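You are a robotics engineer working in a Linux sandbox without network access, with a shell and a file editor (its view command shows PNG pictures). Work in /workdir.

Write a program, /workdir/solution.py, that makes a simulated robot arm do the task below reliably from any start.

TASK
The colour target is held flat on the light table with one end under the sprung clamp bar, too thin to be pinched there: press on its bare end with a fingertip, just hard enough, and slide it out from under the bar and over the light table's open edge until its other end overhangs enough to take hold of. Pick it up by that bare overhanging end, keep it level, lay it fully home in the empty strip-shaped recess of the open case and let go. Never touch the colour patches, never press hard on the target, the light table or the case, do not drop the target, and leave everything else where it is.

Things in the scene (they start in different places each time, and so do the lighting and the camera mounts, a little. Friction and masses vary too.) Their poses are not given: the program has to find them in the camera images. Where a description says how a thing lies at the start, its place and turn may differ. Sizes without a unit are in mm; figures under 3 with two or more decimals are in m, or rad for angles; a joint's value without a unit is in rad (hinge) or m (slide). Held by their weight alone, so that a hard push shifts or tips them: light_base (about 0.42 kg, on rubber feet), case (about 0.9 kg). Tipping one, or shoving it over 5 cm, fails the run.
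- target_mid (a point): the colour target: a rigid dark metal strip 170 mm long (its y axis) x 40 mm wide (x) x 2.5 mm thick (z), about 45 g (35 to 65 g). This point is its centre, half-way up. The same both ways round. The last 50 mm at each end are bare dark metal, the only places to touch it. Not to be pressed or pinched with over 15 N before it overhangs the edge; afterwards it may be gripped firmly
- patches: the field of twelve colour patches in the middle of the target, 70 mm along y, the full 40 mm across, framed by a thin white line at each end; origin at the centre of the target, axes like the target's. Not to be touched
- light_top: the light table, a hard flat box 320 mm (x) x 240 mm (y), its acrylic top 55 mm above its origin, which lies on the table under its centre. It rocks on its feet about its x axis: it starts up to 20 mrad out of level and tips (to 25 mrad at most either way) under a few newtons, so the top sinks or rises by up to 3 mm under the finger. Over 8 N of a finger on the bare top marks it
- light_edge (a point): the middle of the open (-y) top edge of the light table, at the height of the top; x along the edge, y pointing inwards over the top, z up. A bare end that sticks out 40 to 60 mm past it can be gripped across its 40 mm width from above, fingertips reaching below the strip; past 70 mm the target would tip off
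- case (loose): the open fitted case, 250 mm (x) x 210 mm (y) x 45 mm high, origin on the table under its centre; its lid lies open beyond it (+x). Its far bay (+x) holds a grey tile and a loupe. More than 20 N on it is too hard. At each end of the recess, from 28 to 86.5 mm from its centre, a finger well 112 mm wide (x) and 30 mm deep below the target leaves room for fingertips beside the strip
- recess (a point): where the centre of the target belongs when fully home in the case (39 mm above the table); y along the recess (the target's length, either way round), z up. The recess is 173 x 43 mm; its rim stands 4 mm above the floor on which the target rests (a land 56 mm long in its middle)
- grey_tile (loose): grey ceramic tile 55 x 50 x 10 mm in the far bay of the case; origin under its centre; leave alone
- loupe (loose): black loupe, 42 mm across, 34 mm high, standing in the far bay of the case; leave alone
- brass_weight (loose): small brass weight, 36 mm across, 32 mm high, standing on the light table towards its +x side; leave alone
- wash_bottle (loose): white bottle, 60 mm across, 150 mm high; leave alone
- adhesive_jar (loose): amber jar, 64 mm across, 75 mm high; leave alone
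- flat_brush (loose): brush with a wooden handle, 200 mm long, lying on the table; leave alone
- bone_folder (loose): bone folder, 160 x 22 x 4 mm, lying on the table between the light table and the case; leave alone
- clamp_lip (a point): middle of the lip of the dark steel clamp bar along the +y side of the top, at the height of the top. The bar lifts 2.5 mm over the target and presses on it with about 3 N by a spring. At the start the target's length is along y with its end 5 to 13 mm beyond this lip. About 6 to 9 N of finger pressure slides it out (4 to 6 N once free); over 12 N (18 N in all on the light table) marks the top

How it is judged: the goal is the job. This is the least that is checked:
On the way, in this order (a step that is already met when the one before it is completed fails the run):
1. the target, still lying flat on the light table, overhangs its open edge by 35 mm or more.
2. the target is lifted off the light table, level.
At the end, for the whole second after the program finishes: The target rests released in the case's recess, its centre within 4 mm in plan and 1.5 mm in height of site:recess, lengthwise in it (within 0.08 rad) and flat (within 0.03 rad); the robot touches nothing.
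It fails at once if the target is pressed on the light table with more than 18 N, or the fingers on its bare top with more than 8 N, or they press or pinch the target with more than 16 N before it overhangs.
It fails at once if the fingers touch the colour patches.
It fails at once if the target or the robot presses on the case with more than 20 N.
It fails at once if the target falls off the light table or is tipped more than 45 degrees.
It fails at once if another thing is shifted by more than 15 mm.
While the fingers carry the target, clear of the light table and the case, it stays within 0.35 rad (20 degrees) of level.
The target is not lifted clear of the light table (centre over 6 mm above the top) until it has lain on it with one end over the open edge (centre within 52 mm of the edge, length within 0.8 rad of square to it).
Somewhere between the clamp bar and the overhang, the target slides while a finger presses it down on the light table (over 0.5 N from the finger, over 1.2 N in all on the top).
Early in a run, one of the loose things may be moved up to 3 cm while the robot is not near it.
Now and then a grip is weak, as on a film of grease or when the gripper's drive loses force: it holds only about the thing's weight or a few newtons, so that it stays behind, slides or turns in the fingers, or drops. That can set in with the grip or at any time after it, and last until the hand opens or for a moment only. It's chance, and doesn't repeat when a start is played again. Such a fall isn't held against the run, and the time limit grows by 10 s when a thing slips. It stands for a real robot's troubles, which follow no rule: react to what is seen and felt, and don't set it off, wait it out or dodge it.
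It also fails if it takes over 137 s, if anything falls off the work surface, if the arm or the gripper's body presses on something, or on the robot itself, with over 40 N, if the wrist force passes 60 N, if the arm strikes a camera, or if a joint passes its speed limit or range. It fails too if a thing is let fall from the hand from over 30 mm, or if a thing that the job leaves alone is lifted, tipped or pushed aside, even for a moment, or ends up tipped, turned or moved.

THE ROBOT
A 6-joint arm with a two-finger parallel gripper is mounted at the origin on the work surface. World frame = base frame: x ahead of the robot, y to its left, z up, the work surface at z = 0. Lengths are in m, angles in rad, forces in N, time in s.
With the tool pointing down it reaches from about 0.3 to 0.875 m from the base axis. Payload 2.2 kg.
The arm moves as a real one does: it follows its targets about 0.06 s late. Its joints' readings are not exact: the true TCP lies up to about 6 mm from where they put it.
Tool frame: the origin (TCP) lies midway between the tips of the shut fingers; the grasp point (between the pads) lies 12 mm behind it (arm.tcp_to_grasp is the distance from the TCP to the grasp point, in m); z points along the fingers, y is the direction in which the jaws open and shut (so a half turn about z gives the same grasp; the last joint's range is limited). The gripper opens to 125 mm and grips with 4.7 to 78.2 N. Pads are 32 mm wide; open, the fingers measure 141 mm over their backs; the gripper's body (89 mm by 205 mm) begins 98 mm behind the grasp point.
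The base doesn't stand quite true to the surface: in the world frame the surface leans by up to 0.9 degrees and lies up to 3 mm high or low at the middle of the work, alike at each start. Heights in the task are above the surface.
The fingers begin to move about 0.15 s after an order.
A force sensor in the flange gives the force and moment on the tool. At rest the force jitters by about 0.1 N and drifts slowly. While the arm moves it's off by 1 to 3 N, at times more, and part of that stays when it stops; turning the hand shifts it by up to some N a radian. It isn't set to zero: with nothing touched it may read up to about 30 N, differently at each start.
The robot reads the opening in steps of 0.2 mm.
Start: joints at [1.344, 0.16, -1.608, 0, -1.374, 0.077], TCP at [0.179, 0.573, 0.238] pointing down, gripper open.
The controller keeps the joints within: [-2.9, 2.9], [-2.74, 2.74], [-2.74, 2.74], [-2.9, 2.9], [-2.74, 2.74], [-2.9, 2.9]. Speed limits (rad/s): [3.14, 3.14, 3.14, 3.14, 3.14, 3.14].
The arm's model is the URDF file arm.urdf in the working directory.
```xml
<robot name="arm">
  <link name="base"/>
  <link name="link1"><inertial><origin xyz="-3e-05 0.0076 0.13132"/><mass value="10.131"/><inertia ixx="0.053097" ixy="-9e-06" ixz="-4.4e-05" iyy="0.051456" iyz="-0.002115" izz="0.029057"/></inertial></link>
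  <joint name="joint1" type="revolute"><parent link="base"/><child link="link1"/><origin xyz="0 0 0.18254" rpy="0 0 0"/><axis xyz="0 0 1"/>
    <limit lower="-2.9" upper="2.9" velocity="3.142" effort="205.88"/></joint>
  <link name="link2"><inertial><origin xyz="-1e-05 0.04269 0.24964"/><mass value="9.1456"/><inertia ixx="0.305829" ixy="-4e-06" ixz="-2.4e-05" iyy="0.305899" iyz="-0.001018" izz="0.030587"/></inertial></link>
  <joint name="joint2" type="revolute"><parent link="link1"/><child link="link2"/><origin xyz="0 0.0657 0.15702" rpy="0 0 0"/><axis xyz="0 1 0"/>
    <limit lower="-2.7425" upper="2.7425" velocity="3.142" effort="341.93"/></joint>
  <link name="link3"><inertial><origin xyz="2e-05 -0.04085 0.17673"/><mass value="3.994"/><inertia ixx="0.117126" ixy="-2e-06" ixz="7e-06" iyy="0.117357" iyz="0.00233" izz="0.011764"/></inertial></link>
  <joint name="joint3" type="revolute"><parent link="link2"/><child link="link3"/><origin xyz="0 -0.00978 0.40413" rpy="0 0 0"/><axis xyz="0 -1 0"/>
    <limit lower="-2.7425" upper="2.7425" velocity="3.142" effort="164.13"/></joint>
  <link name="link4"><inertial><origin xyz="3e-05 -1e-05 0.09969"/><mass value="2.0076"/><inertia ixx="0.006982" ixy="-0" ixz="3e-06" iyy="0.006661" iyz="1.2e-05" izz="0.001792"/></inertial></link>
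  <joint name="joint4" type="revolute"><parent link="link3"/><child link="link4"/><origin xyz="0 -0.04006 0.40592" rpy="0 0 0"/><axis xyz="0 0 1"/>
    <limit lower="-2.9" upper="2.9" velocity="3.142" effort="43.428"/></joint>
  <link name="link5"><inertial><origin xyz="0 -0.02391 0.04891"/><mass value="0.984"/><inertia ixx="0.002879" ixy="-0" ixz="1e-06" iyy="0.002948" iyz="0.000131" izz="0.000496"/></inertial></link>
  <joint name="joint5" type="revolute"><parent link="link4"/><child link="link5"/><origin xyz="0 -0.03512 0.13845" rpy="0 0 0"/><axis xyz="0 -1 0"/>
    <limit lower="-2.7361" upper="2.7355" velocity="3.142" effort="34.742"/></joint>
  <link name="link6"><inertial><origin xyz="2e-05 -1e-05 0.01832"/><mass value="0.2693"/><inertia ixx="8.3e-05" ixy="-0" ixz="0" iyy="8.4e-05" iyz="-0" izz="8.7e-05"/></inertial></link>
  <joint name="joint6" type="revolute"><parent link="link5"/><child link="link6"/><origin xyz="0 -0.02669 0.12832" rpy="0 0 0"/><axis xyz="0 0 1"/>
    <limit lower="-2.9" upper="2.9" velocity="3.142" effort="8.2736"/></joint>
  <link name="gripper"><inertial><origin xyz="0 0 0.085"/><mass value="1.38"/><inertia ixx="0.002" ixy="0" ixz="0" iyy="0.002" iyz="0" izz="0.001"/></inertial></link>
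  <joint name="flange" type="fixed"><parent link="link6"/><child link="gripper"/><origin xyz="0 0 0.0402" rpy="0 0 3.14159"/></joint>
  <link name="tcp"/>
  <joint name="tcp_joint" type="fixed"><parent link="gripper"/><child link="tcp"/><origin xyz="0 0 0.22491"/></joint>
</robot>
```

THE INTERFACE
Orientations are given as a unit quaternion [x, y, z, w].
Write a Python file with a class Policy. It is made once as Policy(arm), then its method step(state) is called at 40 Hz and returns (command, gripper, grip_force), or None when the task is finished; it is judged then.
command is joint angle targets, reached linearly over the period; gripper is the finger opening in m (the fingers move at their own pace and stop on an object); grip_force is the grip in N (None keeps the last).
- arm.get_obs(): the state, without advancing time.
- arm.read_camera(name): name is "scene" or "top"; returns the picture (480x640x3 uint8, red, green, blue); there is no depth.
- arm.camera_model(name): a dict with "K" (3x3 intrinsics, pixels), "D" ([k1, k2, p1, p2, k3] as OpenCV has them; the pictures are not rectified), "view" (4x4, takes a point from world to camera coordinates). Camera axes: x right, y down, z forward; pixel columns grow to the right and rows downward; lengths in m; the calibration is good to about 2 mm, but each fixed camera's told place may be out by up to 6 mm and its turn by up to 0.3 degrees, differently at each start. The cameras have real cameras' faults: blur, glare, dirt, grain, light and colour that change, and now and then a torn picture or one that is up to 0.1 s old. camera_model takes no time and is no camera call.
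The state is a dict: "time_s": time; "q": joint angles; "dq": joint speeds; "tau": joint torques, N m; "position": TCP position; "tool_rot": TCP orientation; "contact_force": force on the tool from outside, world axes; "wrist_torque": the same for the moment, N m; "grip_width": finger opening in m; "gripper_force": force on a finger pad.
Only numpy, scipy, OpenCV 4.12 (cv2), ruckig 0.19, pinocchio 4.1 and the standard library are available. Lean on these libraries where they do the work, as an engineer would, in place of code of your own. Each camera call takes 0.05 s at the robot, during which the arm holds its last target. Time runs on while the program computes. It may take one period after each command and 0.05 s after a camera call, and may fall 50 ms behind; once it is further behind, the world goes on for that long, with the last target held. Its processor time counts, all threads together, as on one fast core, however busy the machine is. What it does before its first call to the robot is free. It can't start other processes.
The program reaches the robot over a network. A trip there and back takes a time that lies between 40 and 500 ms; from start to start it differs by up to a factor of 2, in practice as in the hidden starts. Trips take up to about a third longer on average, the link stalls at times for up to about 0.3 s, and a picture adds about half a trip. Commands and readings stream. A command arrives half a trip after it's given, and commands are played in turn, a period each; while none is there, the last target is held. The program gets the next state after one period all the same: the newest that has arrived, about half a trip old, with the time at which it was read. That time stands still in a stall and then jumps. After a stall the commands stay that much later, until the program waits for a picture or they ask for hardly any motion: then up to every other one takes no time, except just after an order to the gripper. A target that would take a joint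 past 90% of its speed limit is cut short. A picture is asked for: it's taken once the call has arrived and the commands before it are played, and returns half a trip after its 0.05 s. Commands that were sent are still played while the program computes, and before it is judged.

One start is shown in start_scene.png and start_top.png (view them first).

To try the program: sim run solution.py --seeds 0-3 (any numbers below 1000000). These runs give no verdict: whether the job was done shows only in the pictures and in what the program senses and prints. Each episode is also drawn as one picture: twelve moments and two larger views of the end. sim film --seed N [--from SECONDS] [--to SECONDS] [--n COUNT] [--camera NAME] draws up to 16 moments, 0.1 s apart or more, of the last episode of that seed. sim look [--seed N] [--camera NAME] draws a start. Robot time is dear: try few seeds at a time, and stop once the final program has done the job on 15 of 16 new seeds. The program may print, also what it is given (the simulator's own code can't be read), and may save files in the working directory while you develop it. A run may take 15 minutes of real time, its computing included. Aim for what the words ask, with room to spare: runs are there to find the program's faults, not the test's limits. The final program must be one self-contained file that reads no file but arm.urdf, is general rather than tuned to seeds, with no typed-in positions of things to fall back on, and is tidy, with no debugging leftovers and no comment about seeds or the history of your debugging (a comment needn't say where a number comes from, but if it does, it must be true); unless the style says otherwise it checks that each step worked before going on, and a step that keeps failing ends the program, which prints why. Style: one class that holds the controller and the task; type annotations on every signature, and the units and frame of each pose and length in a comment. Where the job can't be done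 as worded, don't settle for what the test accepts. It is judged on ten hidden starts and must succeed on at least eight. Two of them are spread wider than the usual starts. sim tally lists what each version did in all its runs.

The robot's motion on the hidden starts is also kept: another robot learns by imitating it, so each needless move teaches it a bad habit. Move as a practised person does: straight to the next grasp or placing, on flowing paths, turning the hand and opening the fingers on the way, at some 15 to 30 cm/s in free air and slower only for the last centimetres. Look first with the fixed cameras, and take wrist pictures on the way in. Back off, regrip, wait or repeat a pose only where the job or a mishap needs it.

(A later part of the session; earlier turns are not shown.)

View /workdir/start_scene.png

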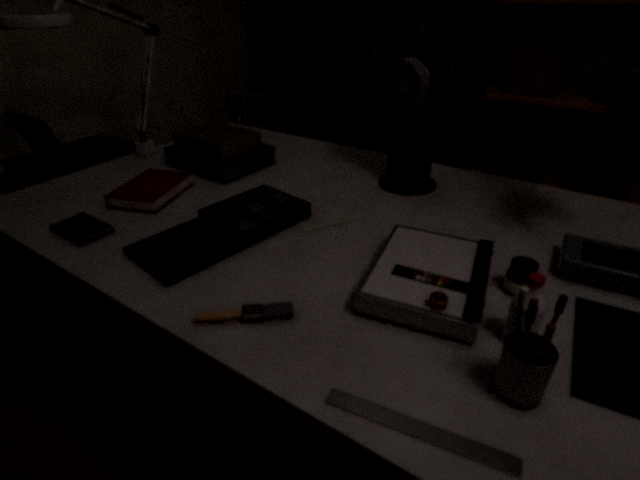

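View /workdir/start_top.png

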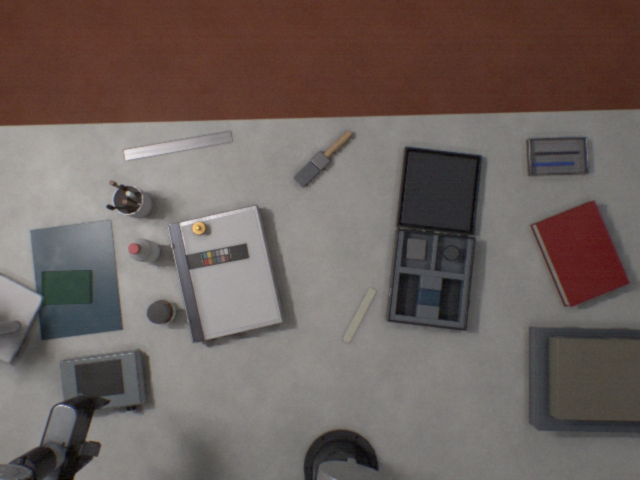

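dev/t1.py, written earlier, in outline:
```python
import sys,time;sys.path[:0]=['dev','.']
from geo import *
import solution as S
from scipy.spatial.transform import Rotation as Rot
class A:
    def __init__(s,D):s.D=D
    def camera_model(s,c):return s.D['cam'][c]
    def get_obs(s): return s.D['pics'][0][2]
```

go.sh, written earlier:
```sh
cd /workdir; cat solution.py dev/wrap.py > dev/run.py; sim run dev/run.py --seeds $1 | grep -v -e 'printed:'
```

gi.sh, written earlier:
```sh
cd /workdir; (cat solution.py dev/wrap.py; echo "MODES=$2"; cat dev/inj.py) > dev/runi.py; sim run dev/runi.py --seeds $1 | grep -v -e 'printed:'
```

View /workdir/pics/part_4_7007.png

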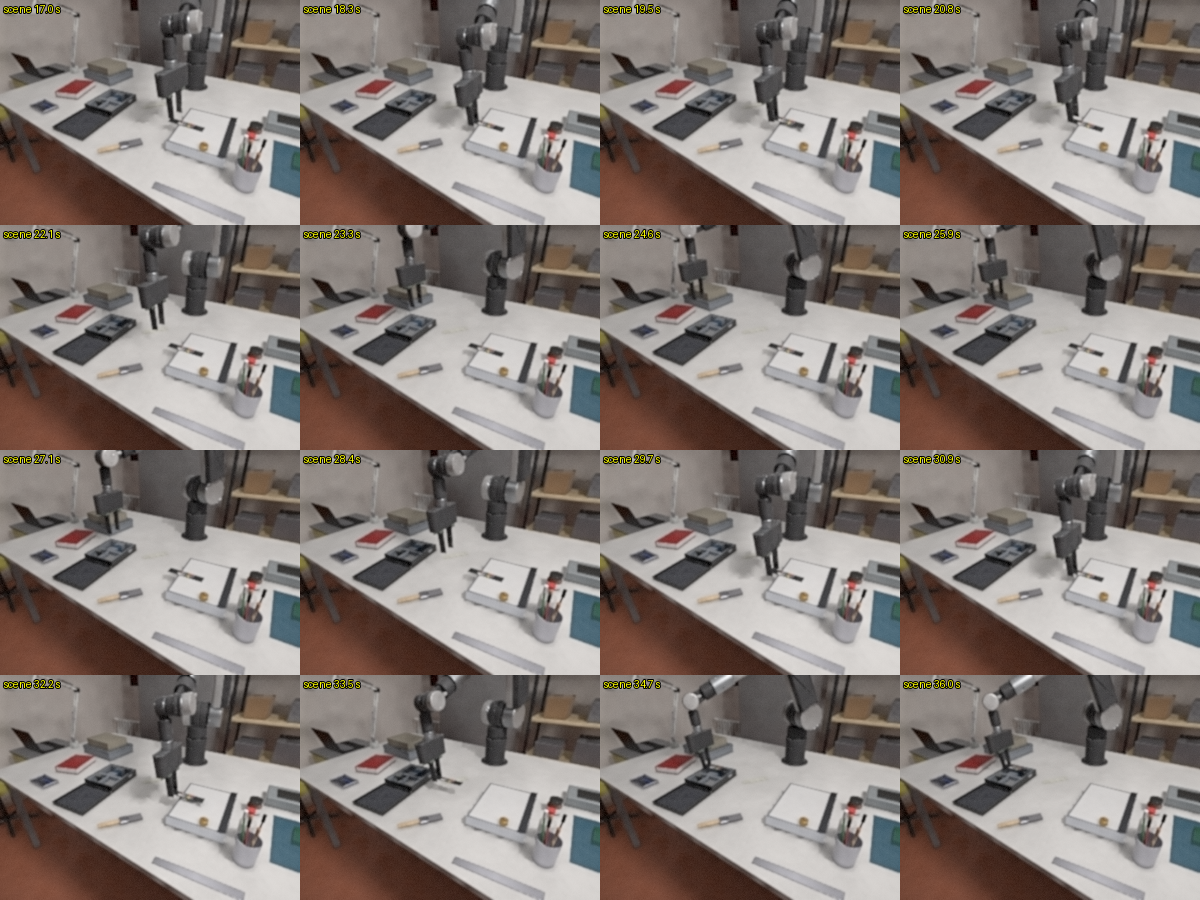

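```bash
cd /workdir && cat > dev/t23.py <<'E'
import sys;sys.path[:0]=['dev','.']
from t1 import *
sm=lambda im:cv2.GaussianBlur(im.astype(np.float32),(0,0),.6)
D=load()[0];P=S.Policy(A(D));R=[]
for f in sorted(glob.glob('looks3/*.png'))[:300]:
    im=cv2.imread(f)[...,::-1];P.arm.read_camera=lambda n:im;P.survey()
    if P.clamped(): R.append(P.relative(P.target,P.sighting_pose())-P.press_spot())
print(np.percentile(R,[0,10,50,90,99,100],axis=0)*1e3)
E
python dev/t23.py
```

```text
[[ -0.3142 -15.9976  40.    ]
 [ -0.      -7.9221  40.    ]
 [  0.      -0.      40.    ]
 [  1.2491   0.      40.    ]
 [  2.0419   0.      40.    ]
 [  2.1772   0.      40.    ]]
```

```bash
cd /workdir && sim run solution.py --seeds 9000-9012,8310,8500,8578 2>&1 | grep -v printed: | cut -c1-170; sim tally | tail -3
```

```text
seed 9000: ran (33.46 s, 0.52 s of it while the program computed)
  peaks (forces smoothed over 0.04 s; joint_speed as a share of its limit): {'wrist_N': 8.97, 'joint_speed': 0.49}
    The target is in the recess.
seed 9001: ran (34.03 s, 0.47 s of it while the program computed)
  peaks (forces smoothed over 0.04 s; joint_speed as a share of its limit): {'wrist_N': 9.56, 'joint_speed': 0.49}
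    The target is in the recess.
seed 9002: ran (31.99 s, 0.49 s of it while the program computed)
  peaks (forces smoothed over 0.04 s; joint_speed as a share of its limit): {'wrist_N': 8.59, 'joint_speed': 0.5}
    The target has stayed behind; gripping again.
    The target is in the recess.
seed 9003: ran (28.83 s, 0.47 s of it while the program computed)
  peaks (forces smoothed over 0.04 s; joint_speed as a share of its limit): {'wrist_N': 8.74, 'joint_speed': 0.5}
    The target is in the recess.
seed 9004: ran (51.83 s, 0.58 s of it while the program computed)
  peaks (forces smoothed over 0.04 s; joint_speed as a share of its limit): {'wrist_N': 10.73, 'joint_speed': 0.52}
    The target did not follow the finger; pressing again.
    The target is in the recess.
seed 9005: ran (12.83 s, 0.57 s of it while the program computed)
  peaks (forces smoothed over 0.04 s; joint_speed as a share of its limit): {'wrist_N': 8.55, 'joint_speed': 0.17}
    Stopped: the scene camera does not show the sliding target
seed 9006: ran (30.87 s, 0.5 s of it while the program computed)
  peaks (forces smoothed over 0.04 s; joint_speed as a share of its limit): {'wrist_N': 8.4, 'joint_speed': 0.51}
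    The target is in the recess.
seed 9007: ran (30.68 s, 0.6 s of it while the program computed)
  peaks (forces smoothed over 0.04 s; joint_speed as a share of its limit): {'wrist_N': 8.32, 'joint_speed': 0.52}
    The target is in the recess.
seed 9008: ran (33.1 s, 0.47 s of it while the program computed)
  peaks (forces smoothed over 0.04 s; joint_speed as a share of its limit): {'wrist_N': 8.53, 'joint_speed': 0.52}
    The target has stayed behind; gripping again.
    The target is in the recess.
seed 9009: ran (29.87 s, 0.59 s of it while the program computed)
  peaks (forces smoothed over 0.04 s; joint_speed as a share of its limit): {'wrist_N': 6.52, 'joint_speed': 0.51}
    The target is in the recess.
seed 9010: ran (32.55 s, 0.48 s of it while the program computed)
  peaks (forces smoothed over 0.04 s; joint_speed as a share of its limit): {'wrist_N': 8.54, 'joint_speed': 0.5}
    The target is in the recess.
seed 9011: ran (33.53 s, 0.48 s of it while the program computed)
  peaks (forces smoothed over 0.04 s; joint_speed as a share of its limit): {'wrist_N': 8.94, 'joint_speed': 0.48}
    The target is in the recess.
seed 9012: ran (30.76 s, 0.53 s of it while the program computed)
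  peaks (forces smoothed over 0.04 s; joint_speed as a share of its limit): {'wrist_N': 8.81, 'joint_speed': 0.52}
    The target is in the recess.
seed 8310: ran (72.87 s, 0.62 s of it while the program computed)
  peaks (forces smoothed over 0.04 s; joint_speed as a share of its limit): {'wrist_N': 6.93, 'joint_speed': 0.5}
    The target did not follow the finger; pressing again.
    The target did not follow the finger; pressing again.
    The target is in the recess.
seed 8500: ran (71.92 s, 0.55 s of it while the program computed)
  peaks (forces smoothed over 0.04 s; joint_speed as a share of its limit): {'wrist_N': 7.7, 'joint_speed': 0.49}
    The target did not follow the finger; pressing again.
    The target did not follow the finger; pressing again.
    The target is in the recess.
seed 8578: ran (57.95 s, 0.62 s of it while the program computed)
  peaks (forces smoothed over 0.04 s; joint_speed as a share of its limit): {'wrist_N': 12.17, 'joint_speed': 0.54}
    The target did not follow the finger; pressing again.
    The target did not follow the finger; pressing again.
    The target is in the recess.
seed 8310 drawn, picture: /workdir/pics/film_114_8310.png
seed 8500 drawn, picture: /workdir/pics/film_114_8500.png
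seed 8578 drawn, picture: /workdir/pics/film_114_8578.png
seed 9000 drawn, picture: /workdir/pics/film_114_9000.png
seed 9001 drawn, picture: /workdir/pics/film_114_9001.png
seed 9002 drawn, picture: /workdir/pics/film_114_9002.png
seed 9003 drawn, picture: /workdir/pics/film_114_9003.png
seed 9004 drawn, picture: /workdir/pics/film_114_9004.png
seed 9005 drawn, picture: /workdir/pics/film_114_9005.png
seed 9006 drawn, picture: /workdir/pics/film_114_9006.png
seed 9007 drawn, picture: /workdir/pics/film_114_9007.png
seed 9008 drawn, picture: /workdir/pics/film_114_9008.png
seed 9009 drawn, picture: /workdir/pics/film_114_9009.png
seed 9010 drawn, picture: /workdir/pics/film_114_9010.png
seed 9011 drawn, picture: /workdir/pics/film_114_9011.png
seed 9012 drawn, picture: /workdir/pics/film_114_9012.png
16 run
version 20, dev/run.py: 6 runs, on seeds 7011,8014,8029,8236,8460,8597; peak wrist force 12 N, highest fall 0 mm, largest shift of a thing to be left alone 4 mm
version 21, dev/run.py: 2 runs, on seeds 8236,8307; peak wrist force 12 N, highest fall 0 mm, largest shift of a thing to be left alone 4 mm
version 22, solution.py as it stands: 16 runs, on seeds 8310,8500,8578,9000-9012; peak wrist force 12 N, highest fall 0 mm, largest shift of a thing to be left alone 4 mm
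```

```bash
cd /workdir && cp solution.py dev/v22.py; bash dev/go.sh 9004,9005,8310 | cut -c1-170
```

```text
seed 9004: ran (98.07 s, 5.99 s of it while the program computed)
  peaks (forces smoothed over 0.04 s; joint_speed as a share of its limit): {'wrist_N': 10.59, 'joint_speed': 0.52}
    id 56737
    0.4 target [ 509.3  136.3   57.5 1183.9] recess [ 483.5 -314.2   41.8 -194.4] tuck -60.5
    4.4 offs [-2.1  2.7] [8.6 4.9] pitch 5 q 0.95 1.00
    7.6 creep True z 58.1 above floor 10.6
    8.5 drag True F min/med/max [3.5 4.1 4.8]
    23.4 drag False F min/med/max [-0.4 -0.   4.3]
    The target did not follow the finger; pressing again.
    25.3 offs [-1.5  3. ] [9.2 5.2] pitch 23 q 1.00 1.00
    28.6 creep True z 57.6 above floor 10.1
    28.6 drag True F min/med/max [0. 0. 0.]
    31.6 drag True F min/med/max [3.7 6.9 8.2]
    32.3 slip [-0.9 -0.3 -1.6 25. ] q 0.95 over 15.0
    34.0 drag True F min/med/max [ 7.4  8.3 11. ]
    34.8 slip [-0.4  1.  32.3 25. ] q 0.90 over 53.0
    40.1 lag [-1.   1.1] [-1.1  1.1 16.4] m 0.58 w 39.5 depth 13.5
    42.9 held [0.1 0.4 1.1] m 0.91 off [-0.2  0.8  0.3] excess 27.9 F -0.5
    43.7 creep True z 43.8 above floor 24.0
    44.3 held none m 0.91
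    The target is not where it should be; looking for it.
    47.0 found [ 480.3 -315.5   44.3   -7.7] pitch 0.00
    49.5 home? False [ -2.8  -2.4 183.7] m 0.94
    56.5 creep True z 41.0 above floor 8.7
    The target is not where it should be; looking for it.
    62.4 found [  476.6  -313.2    44.3 -3013.8] pitch 0.00
    72.8 creep True z 41.9 above floor 9.7
    The target is not where it should be; looking for it.
    79.0 found [ 478.2 -313.5   44.3   82.7] pitch 0.00
    89.3 creep True z 41.1 above floor 8.8
    The target is not where it should be; looking for it.
    95.1 found [  478.2  -312.7    44.3 -3005. ] pitch 0.00
    Stopped: the target keeps slipping or will not go into the recess
seed 9005: ran (16.67 s, 0.76 s of it while the program computed)
  peaks (forces smoothed over 0.04 s; joint_speed as a share of its limit): {'wrist_N': 8.23, 'joint_speed': 0.16}
    id 41890
    0.3 target [595.9 146.7  57.5  40.9] recess [ 505.5 -272.    41.8  -99.7] tuck 10.6
    8.3 offs [2. 1.] [2.7 6.3] pitch -9 q 0.65 0.84
    12.5 creep True z 55.4 above floor 7.9
    13.5 drag True F min/med/max [3.9 6.3 8.3]
    Stopped: the scene camera does not show the sliding target
seed 8310: ran (73.73 s, 0.76 s of it while the program computed)
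  peaks (forces smoothed over 0.04 s; joint_speed as a share of its limit): {'wrist_N': 7.23, 'joint_speed': 0.5}
    id 76416
    0.3 target [607.2 123.2  57.5 596.8] recess [ 489.  -376.2   41.8  -81.4] tuck -28.4
    4.4 offs [ 2.7 -0.8] [-9.4  3. ] pitch 16 q 0.90 1.00
    7.8 creep True z 56.3 above floor 8.8
    8.8 drag True F min/med/max [3.6 6.  7. ]
    23.8 drag False F min/med/max [-0.6 -0.2  5.7]
    The target did not follow the finger; pressing again.
    25.6 offs [ 2.6 -1.1] [-9.4  2.7] pitch 25 q 0.95 0.92
    28.7 creep True z 56.3 above floor 8.8
    28.9 drag True F min/med/max [3.6 5.  6.1]
    43.9 drag False F min/med/max [-0.6 -0.2  7.1]
    The target did not follow the finger; pressing again.
    45.7 offs [ 1.5 -1.3] [-10.5   2.5] pitch 25 q 0.85 0.96
    48.6 creep True z 56.4 above floor 8.9
    49.2 drag True F min/med/max [3.5 6.5 7.5]
    54.2 drag True F min/med/max [1.6 3.7 7.8]
    54.8 slip [ 7.6  0.7 95.2 25. ] q 0.70 over 14.0
    56.6 drag True F min/med/max [5.5 6.2 6.7]
    57.2 slip [-1.6 -2.9  6.3 25. ] q 0.80 over 53.0
    62.0 lag [-7.7  0.8] [ -7.7   0.7 177.2] m 0.63 w 39.7 depth 13.5
    64.9 held [ 2.5  1.1 40.7] m 0.96 off [ 2.5  1.2 40.4] excess 28.1 F -0.2
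    69.6 creep True z 21.2 above floor 1.5
    70.0 held [-2.3  0.8 39.3] m 0.96 off [ 0.2  0.6 -1.4] excess -6.3 F 5.1
    72.2 home? True [ 0.2  0.5 -0.8] m 0.96
    The target is in the recess.
seed 8310 drawn, picture: /workdir/pics/film_117_8310.png
seed 9004 drawn, picture: /workdir/pics/film_117_9004.png
seed 9005 drawn, picture: /workdir/pics/film_117_9005.png
3 run
```

```bash
cd /workdir && cat > dev/t24.py <<'E'
import sys;sys.path[:0]=['dev','.']
from t1 import *
sm=lambda im:cv2.GaussianBlur(im.astype(np.float32),(0,0),.6)
D=pickle.load(open('data/r_41890.pkl','rb'));P=S.Policy(A(D));P.arm.read_camera=lambda n:D['pics'][0][1];P.survey();T=[]
for c,im,o,g in D['pics'][1:]:
    s,pi,q=P.find_rocked_target(sm(im),.04);m=P.find_patches('scene',sm(im),s,(.004,.03),0.)
    print(c,o['time_s'],((s-P.target)*1e3).round(1),round(pi,3),q,((m[0]-s)*1e3).round(1),round(m[1],2))
    T.append(draw(P,'scene',im,[(P.target_outline('scene',s),s)],P.target,60,3))
D=pickle.load(open('data/r_56737.pkl','rb'));P=S.Policy(A(D));P.arm.read_camera=lambda n:D['pics'][0][1];P.survey();U=[]
for c,im,o,g in D['pics']:
    if c=='top' and o['time_s']>42: U.append(draw(P,'top',im,[],P.recess,60,3));print(o['time_s'])
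U=U[:4]
T=T[:1]+T[-3:]
cv2.imwrite('dev/v.png',np.vstack([np.hstack(T),np.hstack(U)]))
for st,g,n,h,o in D['log'][::4]:
    if 42<st['time_s']<45 or 55.5<st['time_s']<60: print('%.1f'%st['time_s'],n[-25:],(h*1e3).round(1),'w %.1f f %.1f'%(st['grip_width']*1e3,st['gripper_force']),np.round(st['contact_force'],1))
E
python dev/t24.py
```

View /workdir/dev/v.png

```text
scene 4.5 [ 0.1  3.6 -0.1  0.1] -0.009 0.75 [ 3.2  1.3  0.  -4.7] 0.3
scene 5.7167 [  0.   10.    0.3 -20.4] 0.023 0.35 [ 1.1 -3.5  0.  45.4] 0.36
scene 7.0583 [0.5 8.7 0.1 3.4] 0.006 0.45 [-2.8 -4.   0.  90.8] 0.42
scene 8.3 [ 0.7  5.3 -0.1 -1. ] -0.009 0.65 [-0.1 -0.7  0.  30. ] 0.33
scene 14.1167 [ 2.3 -1.8 -0.  12.3] -0.004 0.55 [-2.2  0.8  0.  41.6] 0.3
scene 14.6167 [-0.2 -0.9  0.1 44. ] 0.01 0.2 [ 0.5 -6.4  0.  23.3] 0.19
scene 15.1667 [ 1.4 -2.9 -0.3 12.1] -0.025 0.4 [  2.5 -13.7   0.   -7.3] 0.17
42.8667
44.2833
47.025
48.9
49.4667
62.425
79.05
95.125
42.0 run/carry/while_holding [ 479.9 -335.    58.5 1376.9] w 37.6 f 21.9 [11.4 -5.7  5. ]
42.1 run/carry/hold [ 477.1 -351.8   56.6 1374.3] w 37.4 f 21.9 [10.7 -8.5  6.7]
42.2 run/carry/hold [ 474.6 -364.4   55.1 1374. ] w 37.2 f 21.9 [ 9.4 -9.7  3.8]
42.9 run/seat/while_holding [ 473.  -377.3   54.7 1376.9] w 37.2 f 22.0 [10.5 -7.7  2.9]
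43.0 run/seat/while_holding [ 473.1 -377.4   54.7 1376.8] w 37.2 f 22.0 [10.3 -7.9  3.1]
43.1 run/seat/while_holding [ 473.1 -377.4   54.8 1376.8] w 37.2 f 22.0 [10.1 -7.7  2.9]
43.2 run/seat/while_holding [ 473.1 -377.4   54.8 1376.8] w 37.2 f 22.0 [10.3 -7.9  3. ]
43.2 run/seat/while_holding [ 473.2 -377.4   54.9 1376.9] w 37.2 f 22.0 [10.5 -7.4  3.3]
43.3 run/seat/while_holding [ 473.2 -377.4   55.  1376.9] w 37.2 f 22.0 [10.3 -7.7  2.9]
43.5 run/seat/while_holding [ 473.4 -377.7   54.6 1377.6] w 37.2 f 22.0 [ 9.5 -7.   4.3]
43.6 run/seat/while_holding [ 474.8 -379.2   50.3 1377.5] w 37.2 f 22.0 [11.4 -8.2  3.4]
43.7 gain/find_again/open_jaws [ 472.8 -377.9   31.3 1376.2] w 37.2 f 21.9 [10.6 -7.8  6.4]
44.3 gain/find_again/open_jaws [ 472.5 -377.7   31.  1376. ] w 30.0 f 0.6 [10.1 -8.1  3.5]
44.4 gain/find_again/open_jaws [ 472.8 -377.8   31.3 1376.1] w 30.0 f 0.7 [10.5 -8.2  4. ]
44.6 gain/find_again/open_jaws [ 472.8 -377.8   31.4 1376. ] w 30.0 f 0.6 [10.1 -7.9  3.8]
44.7 gain/find_again/open_jaws [ 469.3 -374.7   35.4 1374.3] w 30.0 f 0.0 [ 7.1 -4.8 -0.6]
44.7 gain/find_again/open_jaws [ 470.4 -375.3   42.2 1375.8] w 30.0 f 0.4 [ 5.8 -3.8  6.1]
44.9 gain/find_again/open_jaws [ 473.1 -378.2   44.2 1375.4] w 35.4 f 0.0 [ 9.8 -7.3  1.8]
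45.0 gain/find_again/open_jaws [ 474.3 -378.9   44.8 1376. ] w 41.9 f 0.0 [10.8 -8.3  4.2]
55.5 p/pick_fallen/creep/creep [ 481.  -380.4   43.1 1562.9] w 62.0 f 0.0 [ 9.9 -7.9  3.2]
55.6 p/pick_fallen/creep/creep [ 481.  -380.4   43.1 1562.9] w 62.0 f 0.0 [ 9.7 -7.9  3.3]
55.7 p/pick_fallen/creep/creep [ 481.2 -380.5   42.9 1562.9] w 62.0 f 0.0 [ 9.9 -7.8  3.5]
55.8 p/pick_fallen/creep/creep [ 481.1 -380.4   42.4 1562.9] w 62.0 f 0.0 [ 9.7 -7.8  3.7]
55.9 p/pick_fallen/creep/creep [ 481.  -380.3   42.  1563. ] w 62.0 f 0.0 [10.3 -7.9  3.4]
56.0 p/pick_fallen/creep/creep [ 480.9 -380.3   41.8 1563. ] w 62.0 f 0.0 [ 9.8 -7.7  3.7]
56.1 p/pick_fallen/creep/creep [ 481.  -380.3   41.8 1562.9] w 62.0 f 0.0 [ 9.5 -7.5  3.8]
56.2 p/pick_fallen/creep/creep [ 481.1 -380.4   41.5 1562.9] w 62.0 f 0.0 [ 9.3 -7.8  3.7]
56.3 p/pick_fallen/creep/creep [ 481.2 -380.5   41.2 1562.9] w 62.0 f 0.4 [ 9.5 -7.8  4. ]
56.4 p/pick_fallen/creep/creep [ 481.1 -380.4   41.1 1562.9] w 62.0 f 0.6 [ 9.7 -7.5  4.3]
56.5 p/pick_fallen/creep/creep [ 481.2 -380.5   41.  1563. ] w 62.0 f 1.0 [ 9.7 -7.4  5.3]
56.6 /pick_up/pick_fallen/move [ 481.2 -380.5   40.9 1563. ] w 62.0 f 1.4 [ 9.7 -6.9  6.2]
56.7 /pick_up/pick_fallen/move [ 481.2 -380.5   40.7 1562.9] w 62.0 f 2.1 [ 9.8 -6.9  7.6]
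56.9 /pick_up/pick_fallen/move [ 481.2 -380.5   40.5 1562.9] w 62.0 f 2.5 [ 9.5 -7.2  8.7]
57.0 /pick_up/pick_fallen/hold [ 481.2 -380.6   40.4 1562.9] w 62.0 f 2.9 [ 9.4 -7.   9.3]
57.0 /pick_up/pick_fallen/hold [ 481.2 -380.5   40.4 1563. ] w 62.0 f 3.0 [ 9.9 -7.2  9.4]
57.1 /pick_up/pick_fallen/hold [ 481.2 -380.5   40.4 1563. ] w 62.0 f 2.6 [ 9.9 -7.   8.6]
57.2 /pick_up/pick_fallen/move [ 480.6 -380.    41.6 1563.1] w 62.0 f 0.0 [10.1 -7.5  4. ]
57.3 /pick_up/pick_fallen/move [ 480.  -379.7   42.1 1563.1] w 62.0 f 0.0 [10.3 -7.8  3.3]
57.4 /pick_up/pick_fallen/move [ 480.  -379.7   42.5 1563.1] w 62.0 f 0.0 [10.3 -7.5  3.7]
57.5 /pick_up/pick_fallen/move [ 479.9 -379.6   42.7 1563. ] w 62.0 f 0.0 [ 9.8 -7.6  3.4]
57.6 /pick_up/pick_fallen/move [ 480.7 -380.2   43.6 1563. ] w 62.0 f 0.0 [10.2 -8.   3.1]
57.7 /pick_up/pick_fallen/move [ 480.8 -380.3   43.7 1563. ] w 62.0 f 0.0 [ 9.9 -7.9  3.3]
57.8 up/pick_fallen/close_jaws [ 480.7 -380.2   43.7 1563. ] w 62.0 f 0.0 [ 9.6 -7.6  2.9]
57.9 up/pick_fallen/close_jaws [ 480.8 -380.2   43.7 1563. ] w 62.0 f 0.0 [ 9.9 -8.1  3. ]
58.0 up/pick_fallen/close_jaws [ 481.  -380.4   43.2 1563.1] w 62.0 f 0.0 [ 9.6 -8.   3.3]
58.1 up/pick_fallen/close_jaws [ 481.2 -380.5   42.4 1563.1] w 62.0 f 0.0 [ 9.7 -8.1  3.7]
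58.2 up/pick_fallen/close_jaws [ 481.4 -380.6   41.9 1563. ] w 62.0 f 0.0 [ 9.6 -7.9  3.7]
58.3 up/pick_fallen/close_jaws [ 481.3 -380.5   41.5 1563.1] w 62.0 f 0.0 [ 9.4 -8.1  3.6]
58.5 up/pick_fallen/close_jaws [ 481.5 -380.7   41.6 1563.1] w 59.6 f 0.0 [10.2 -7.9  3.1]
58.5 up/pick_fallen/close_jaws [ 481.4 -380.6   41.6 1563.1] w 55.7 f 0.0 [ 9.5 -8.   3.4]
58.6 up/pick_fallen/close_jaws [ 481.5 -380.7   41.6 1563.1] w 52.7 f 0.0 [ 9.6 -8.   3.2]
58.7 up/pick_fallen/close_jaws [ 481.5 -380.7   41.6 1563.1] w 51.2 f 0.0 [ 9.6 -7.6  3.3]
58.8 up/pick_fallen/close_jaws [ 481.5 -380.7   41.6 1563.1] w 43.0 f 0.0 [ 9.2 -8.   3.6]
58.9 up/pick_fallen/close_jaws [ 481.  -380.5   41.4 1563.2] w 37.8 f 0.3 [ 8.8 -7.9  3.5]
59.0 up/pick_fallen/close_jaws [ 480.1 -380.6   41.  1563.6] w 31.8 f 1.0 [ 7.3 -8.5  3.3]
59.1 up/pick_fallen/close_jaws [ 480.2 -380.6   41.  1563.9] w 30.5 f 1.2 [ 7.8 -8.8  3.6]
59.2 up/pick_fallen/close_jaws [ 480.2 -380.6   41.  1563.5] w 30.0 f 1.1 [ 8.  -8.5  3.4]
59.4 up/pick_fallen/close_jaws [ 480.4 -380.7   41.  1563.5] w 30.0 f 1.1 [ 8.  -8.5  3.6]
59.4 up/pick_fallen/close_jaws [ 480.4 -380.6   40.9 1563.6] w 30.0 f 1.2 [ 7.8 -9.   3.5]
59.5 up/pick_fallen/close_jaws [ 480.6 -380.5   41.  1563.8] w 30.0 f 1.1 [ 8.  -8.8  3.5]
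59.6 gain/find_again/open_jaws [ 480.6 -380.5   41.  1563.8] w 30.0 f 1.1 [ 8.1 -8.7  3.6]
59.7 gain/find_again/open_jaws [ 480.6 -380.5   41.  1563.8] w 30.0 f 1.1 [ 8.1 -8.7  3.4]
59.8 gain/find_again/open_jaws [ 480.6 -380.5   41.  1563.9] w 30.0 f 1.1 [ 8.2 -8.5  3.5]
60.0 gain/find_again/open_jaws [ 480.7 -380.5   41.  1563.9] w 30.0 f 1.1 [ 7.7 -8.7  3.9]
```

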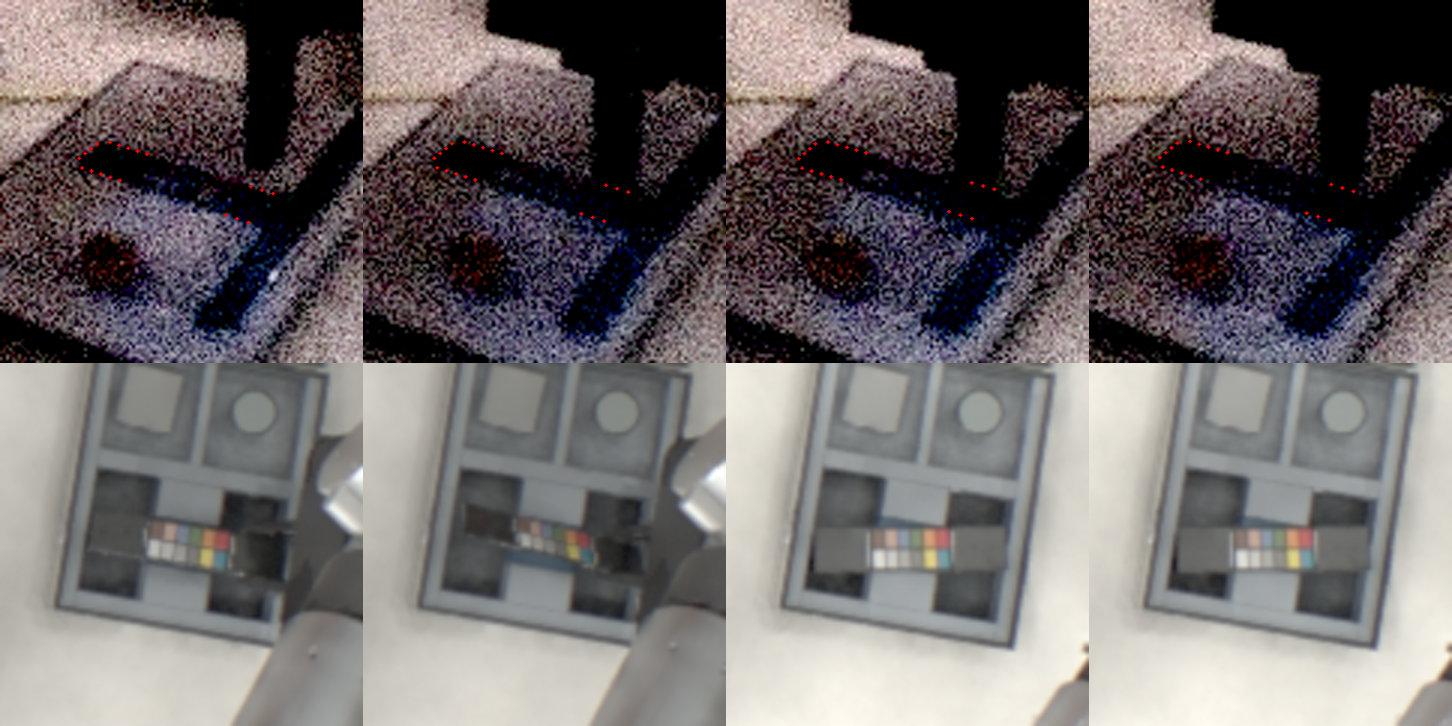

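```bash
cd /workdir && python -c "
import pickle,numpy as np,glob
D=pickle.load(open('data/r_56737.pkl','rb'))
for st,g,n,h,o in D['log'][::3]:
    if 37.5<st['time_s']<42.3: print('%.2f'%st['time_s'],n[-25:],(h*1e3).round(1),'w %.1f f %.1f'%(st['grip_width']*1e3,st['gripper_force']),np.round(st['contact_force'],1))
for f in glob.glob('data/r_*'):
    D=pickle.load(open(f,'rb'))
    w=[l[0]['grip_width'] for l in D['log'] if 'carry' in l[2]]
    sc=[p[1] for p in D['pics'] if p[0]=='scene']
    if w: print(f,np.round([min(w)*1e3,max(w)*1e3],1),'scene mean %.0f'%sc[0][200:].mean())
print(pickle.load(open('data/r_41890.pkl','rb'))['pics'][1][1][200:].mean())
"
```

```text
37.53 ck_overhanging/close_jaws [ 493.6  -12.9   75.9 1525.5] w 62.0 f 0.0 [10.9 -7.   5.7]
37.60 ck_overhanging/close_jaws [ 493.5  -12.9   68.5 1525.4] w 62.0 f 0.0 [10.4 -7.3  4.6]
37.67 ck_overhanging/close_jaws [ 491.8  -12.6   59.6 1524.9] w 62.0 f 0.0 [10.7 -7.3  2.8]
37.74 ck_overhanging/close_jaws [ 490.6  -12.7   50.7 1523.9] w 62.0 f 0.0 [10.4 -8.4  2.9]
37.82 ck_overhanging/close_jaws [ 490.2  -12.8   44.7 1523.5] w 62.0 f 0.0 [10.3 -7.2  2.1]
37.92 ck_overhanging/close_jaws [ 490.7  -13.    41.5 1523.4] w 62.0 f 0.0 [10.1 -7.6  3.2]
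38.02 ck_overhanging/close_jaws [ 491.6  -13.1   41.7 1523.6] w 62.0 f 0.0 [10.  -8.1  3.8]
38.08 ck_overhanging/close_jaws [ 491.3  -13.1   41.6 1523.5] w 62.0 f 0.0 [10.  -7.8  3.8]
38.16 ck_overhanging/close_jaws [ 491.3  -13.1   41.6 1523.5] w 60.3 f 0.0 [ 9.9 -7.8  3.1]
38.21 ck_overhanging/close_jaws [ 491.5  -13.2   41.7 1523.6] w 58.1 f 0.0 [10.3 -7.8  3.6]
38.28 ck_overhanging/close_jaws [ 491.4  -13.1   41.7 1523.5] w 54.4 f 0.0 [ 9.8 -7.8  3.2]
38.33 ck_overhanging/close_jaws [ 491.4  -13.2   41.7 1523.5] w 52.5 f 0.0 [ 9.9 -8.   3. ]
38.33 ck_overhanging/close_jaws [ 491.4  -13.2   41.7 1523.5] w 52.5 f 0.0 [ 9.9 -8.   3. ]
38.33 ck_overhanging/close_jaws [ 491.4  -13.2   41.7 1523.5] w 52.5 f 0.0 [ 9.9 -8.   3. ]
38.61 _up/pick_overhanging/move [ 491.6  -13.1   41.9 1523.5] w 39.5 f 22.0 [10.2 -7.7  3.8]
38.68 _up/pick_overhanging/move [ 491.6  -13.1   42.  1523.4] w 39.5 f 22.0 [10.  -7.4  3.6]
38.75 _up/pick_overhanging/move [ 491.6  -13.1   41.9 1523.4] w 39.5 f 22.0 [10.2 -7.6  3.2]
38.83 _up/pick_overhanging/move [ 491.6  -13.1   41.9 1523.4] w 39.5 f 22.0 [10.2 -7.7  3.1]
38.91 _up/pick_overhanging/move [ 491.6  -13.1   41.9 1523.4] w 39.5 f 22.0 [10.2 -7.4  3.3]
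38.97 _up/pick_overhanging/move [ 491.6  -13.1   41.9 1523.4] w 39.5 f 22.0 [10.3 -7.5  3.1]
39.04 _up/pick_overhanging/move [ 491.6  -13.1   41.9 1523.4] w 39.5 f 22.0 [10.2 -7.5  3.2]
39.14 _up/pick_overhanging/move [ 491.6  -13.1   42.  1523.4] w 39.5 f 22.0 [10.3 -7.5  3.4]
39.21 _up/pick_overhanging/move [ 491.6  -13.1   41.9 1523.4] w 39.5 f 22.0 [10.1 -7.4  3. ]
39.28 _up/pick_overhanging/hold [ 491.6  -13.1   42.1 1523.4] w 39.5 f 22.0 [10.1 -7.2  2.7]
39.33 _up/pick_overhanging/hold [ 491.6  -13.1   42.5 1523.5] w 39.5 f 22.0 [10.4 -7.5  1.8]
40.08 run/carry/while_holding [ 491.4  -13.3   68.2 1523. ] w 39.5 f 22.0 [ 9.7 -7.5  2.9]
40.13 run/carry/while_holding [ 491.5  -13.4   68.2 1523.1] w 39.5 f 22.0 [10.2 -7.4  2.7]
40.21 run/carry/while_holding [ 491.4  -13.3   68.1 1523.1] w 39.5 f 22.0 [10.1 -7.6  2.9]
40.33 run/carry/while_holding [ 491.4  -13.4   68.  1523. ] w 39.5 f 22.0 [10.4 -7.6  3. ]
40.40 run/carry/while_holding [ 491.4  -13.3   68.  1523. ] w 39.5 f 22.0 [10.3 -7.7  2.7]
40.48 run/carry/while_holding [ 491.4  -13.3   68.  1523. ] w 39.5 f 22.0 [10.2 -7.5  2.6]
40.54 run/carry/while_holding [ 491.4  -13.4   68.  1523. ] w 39.5 f 22.0 [10.  -7.5  2.9]
40.61 run/carry/while_holding [ 491.2  -13.8   67.9 1524.1] w 39.5 f 22.0 [10.2 -7.3  2.4]
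40.66 run/carry/while_holding [ 491.   -14.8   67.8 1525.1] w 39.5 f 22.0 [10.2 -6.8  2.5]
40.73 run/carry/while_holding [ 490.6  -19.1   67.8 1526. ] w 39.5 f 22.0 [11.  -5.3  2.5]
40.81 run/carry/while_holding [ 490.5  -27.6   67.9 1525.7] w 39.5 f 22.0 [10.5 -5.9  2.7]
40.92 run/carry/while_holding [ 490.   -45.9   68.  1523.5] w 39.5 f 22.0 [ 9.4 -6.6  3.1]
40.97 run/carry/while_holding [ 489.6  -56.4   68.  1520.4] w 39.5 f 22.0 [ 8.6 -6.1  2.7]
41.04 run/carry/while_holding [ 489.   -70.4   67.9 1519.3] w 39.5 f 22.0 [ 9.9 -2.8  3.6]
41.14 run/carry/while_holding [ 488.9  -96.7   67.7 1507.5] w 39.5 f 22.0 [ 10.  -16.3   3. ]
41.22 run/carry/while_holding [ 488.  -106.4   67.9 1509.8] w 39.5 f 22.0 [9.  1.5 3. ]
41.29 run/carry/while_holding [ 488.2 -130.5   67.8 1497.6] w 39.5 f 22.0 [ 10.4 -10.2   2.4]
41.33 run/carry/while_holding [ 488.3 -139.3   67.8 1493.2] w 39.5 f 22.0 [10.9 -6.1  3.6]
41.38 run/carry/while_holding [ 488.5 -152.6   67.7 1484.4] w 39.5 f 22.0 [10.8 -6.   2. ]
41.52 run/carry/while_holding [ 489.5 -192.1   67.4 1453. ] w 39.5 f 22.0 [10.6 -7.4  2.1]
41.58 run/carry/while_holding [ 490.3 -210.4   67.2 1436.4] w 39.5 f 22.0 [11.5 -7.8  3.4]
41.66 run/carry/while_holding [ 490.5 -231.    66.7 1420.4] w 39.5 f 22.0 [11.5 -7.5  2.8]
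41.73 run/carry/while_holding [ 489.6 -251.6   65.6 1407.3] w 39.7 f 9.2 [11.6 -7.5  3.8]
41.81 run/carry/while_holding [ 488.1 -272.2   64.2 1396.8] w 37.8 f 22.0 [10.5 -7.5  3.1]
41.88 run/carry/while_holding [ 486.1 -290.4   62.7 1389.4] w 37.6 f 22.0 [10.8 -7.1  3.9]
41.98 run/carry/while_holding [ 482.6 -317.3   60.2 1381.4] w 37.6 f 22.0 [10.4 -8.8  3.8]
42.05 run/carry/while_holding [ 479.9 -335.    58.5 1376.9] w 37.6 f 21.9 [11.4 -5.7  5. ]
42.11 run/carry/hold [ 478.  -347.2   57.2 1374.9] w 37.4 f 21.9 [10.5 -7.8  5.7]
42.17 run/carry/hold [ 475.9 -357.4   55.9 1373.8] w 37.2 f 21.9 [10.4 -8.   6.4]
42.24 run/carry/hold [ 474.1 -367.2   54.8 1373.7] w 37.2 f 21.9 [ 9.7 -8.6  4.3]
data/r_65234.pkl [39.5 39.5] scene mean 39
data/r_45814.pkl [39.7 39.7] scene mean 61
data/r_43450.pkl [39.5 39.5] scene mean 47
data/r_33116.pkl [39.5 40.6] scene mean 44
data/r_74508.pkl [39.5 39.5] scene mean 13
data/r_28397.pkl [39.7 39.7] scene mean 30
data/r_56737.pkl [37.2 39.7] scene mean 42
data/r_39405.pkl [39.7 39.7] scene mean 57
data/r_21598.pkl [39.7 40. ] scene mean 27
data/r_45877.pkl [30.  49.7] scene mean 61
data/r_70865.pkl [32.2 49.7] scene mean 61
data/r_76882.pkl [39.7 39.7] scene mean 49
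data/r_61072.pkl [39.5 39.5] scene mean 25
data/r_32713.pkl [39.5 39.5] scene mean 10
data/r_74958.pkl [39.7 39.7] scene mean 10
data/r_50223.pkl [39.5 39.5] scene mean 12
data/r_69178.pkl [39.5 39.5] scene mean 16
data/r_52006.pkl [37.4 49.7] scene mean 56
data/r_49491.pkl [39.5 39.5] scene mean 13
data/r_76416.pkl [39.7 39.7] scene mean 13
data/r_61583.pkl [39.7 39.7] scene mean 36
data/r_69953.pkl [39.5 39.5] scene mean 33
data/r_62068.pkl [39.5 39.5] scene mean 59
data/r_67841.pkl [39.5 39.5] scene mean 68
data/r_66248.pkl [39.5 39.5] scene mean 62
data/r_71532.pkl [39.5 39.5] scene mean 41
data/r_61049.pkl [39.5 39.5] scene mean 72
10.101123511904762
```

```bash
cd /workdir && cat dev/inj.py dev/gi.sh; cat > dev/t25.py <<'E'
import sys;sys.path[:0]=['dev','.']
from t1 import *
for i in ('41890','32713','74958','50223','74508','69178'):
  D=pickle.load(open('data/r_%s.pkl'%i,'rb'));P=S.Policy(A(D));P.arm.read_camera=lambda n:D['pics'][0][1];P.survey()
  sc=[p[1].astype(np.float32) for p in D['pics'] if p[0]=='scene']
  sc=sc+[np.mean(sc[-3:-1],0),np.mean(sc[-3:],0)] if i=='41890' else sc[:2]
  print(i,'mean %.1f'%sc[0].mean())
  for sg in (.6,.9,1.2,1.6):
    o=''
    for im in sc:
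      s,pi,q=P.find_rocked_target(cv2.GaussianBlur(im,(0,0),sg),.03);o+=' | %.2f %4.1f %4.1f %3.0f'%(q,*(s-P.target)[:2]*1e3,pi*1e3)
    print(sg,o)
E
python dev/t25.py
```

```text

_Q=Policy
class Policy(_Q):
    n=0; done=False; biased=False
    def mode(s): return MODES[s._id]
    def inject(s,names):
        m=s.mode()
        if s.done: return
        if m[0]=='stay' and 'pick_up' in names and names[-1]=='move' and 'reach' not in names and s.opening==JAWS_SHUT:
            s.n+=1
            if s.goal[2]<0.062: return s.joints,0.045,GRIP_FORCE
            s.done=True
        if m[0]=='drop' and 'carry' in names:
            if s.n or np.linalg.norm((s.goal-s.target)[:2])>m[1]:
                s.n+=1
                if s.n<m[2]: return s.joints,m[3],GRIP_FORCE
                s.done=True
    def sight_held_target(s,resting):
        r=super().sight_held_target(resting); m=s.mode()
        if m[-1] is not None and not s.biased and r is not None: s.biased=True; r=r+np.array(m[-1])
        return r
    def drag(s,l,e):
        if s.mode()[0]=='noslide' and not s.done:
            s.done=True; s.target=s.compose(s.target,[0,-l,0]); return True
        return (yield from super().drag(l,e))
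    def survey(s):
        super().survey()
        if s.mode()[0]=='moved': s.recess=s.recess+np.array(s.mode()[1])
cd /workdir; (cat solution.py dev/wrap.py; echo "MODES=$2"; cat dev/inj.py) > dev/runi.py; sim run dev/runi.py --seeds $1 | grep -v -e 'printed:'
41890 mean 6.9
0.6  | 0.75  0.3  3.7  -9 | 0.40 -0.1  7.7  20 | 0.45  0.5  8.7   6 | 0.70  0.6  5.4  -8 | 0.50  2.2 -2.7   7 | 0.20 -0.2 -1.4   8 | 0.35  1.3 -2.8 -25 | 0.60  1.7 -0.6  -6 | 0.55  2.6 -1.3 -15
0.9  | 0.80  0.3  5.1  -6 | 0.55 -0.8  7.9  19 | 0.60 -0.7  8.7 -16 | 0.75  1.0  7.2  -6 | 0.65  1.9 -0.3 -15 | 0.25  1.3 -1.0  10 | 0.40  3.4 -2.4 -18 | 0.65  2.4 -0.9  -6 | 0.55  2.2 -1.0  -8
1.2  | 0.75  0.1  6.1 -10 | 0.35 -0.2  9.2   4 | 0.60 -1.6  8.0  -9 | 0.75  1.0  6.6  -2 | 0.65  1.2 -0.0 -13 | 0.40  1.1  1.2   6 | 0.60  0.4 -1.2 -25 | 0.60  1.9 -0.5 -11 | 0.70  1.5 -0.5  -8
1.6  | 0.75 -0.4  6.0  13 | 0.60 -0.5  8.3  -0 | 0.65 -1.5  6.6 -22 | 0.85  1.0  5.6   9 | 0.60  1.3  0.1 -15 | 0.40  2.1 -1.6   1 | 0.60  0.4 -1.2  -2 | 0.50  1.3 -1.0 -10 | 0.65  1.8 -1.5  -1
32713 mean 6.9
0.6  | 1.00 -1.8 -4.4 -25 | 0.85  0.0 -13.0 -22
0.9  | 1.00 -1.9 -4.4 -25 | 0.85  0.2 -13.1 -21
1.2  | 1.00 -1.8 -4.4 -25 | 0.90  0.2 -13.1 -18
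1.6  | 1.00 -2.1 -4.6 -25 | 0.95  0.0 -13.1 -20
74958 mean 6.6
0.6  | 0.85 -12.5  2.6 -21 | 0.80 -13.9 -4.4   4
0.9  | 1.00 -12.6  2.7 -10 | 0.95 -14.3 -4.1  -6
1.2  | 1.00 -12.8  3.0 -13 | 0.95 -14.0 -4.3 -13
1.6  | 1.00 -12.8  2.8 -11 | 0.85 -13.7 -4.6 -11
50223 mean 8.3
0.6  | 1.00 -1.6  2.1   8 | 0.85  1.6 -8.1 -25
0.9  | 1.00 -1.5  2.1  12 | 0.90  1.4 -8.1 -25
1.2  | 1.00 -1.5  2.0  14 | 0.90  1.9 -8.1 -25
1.6  | 1.00 -1.2  2.0  14 | 0.95  1.7 -8.3 -25
74508 mean 9.6
0.6  | 0.90 -4.1 -5.8  10 | 0.85 -3.9 -13.4 -22
0.9  | 0.95 -4.0 -5.8   9 | 0.90 -3.8 -13.3 -25
1.2  | 0.95 -4.1 -5.8  10 | 0.90 -3.7 -13.3 -25
1.6  | 0.95 -3.9 -5.7  11 | 0.90 -3.5 -13.6 -25
69178 mean 11.0
0.6  | 1.00 -15.0  1.2 -25 | 0.85 -14.0 -6.7 -25
0.9  | 1.00 -14.8  1.2 -25 | 0.90 -13.8 -6.9 -25
1.2  | 1.00 -14.6  1.1 -25 | 0.95 -13.6 -7.1 -25
1.6  | 1.00 -14.3  0.9 -25 | 0.90 -13.3 -7.3 -25
```

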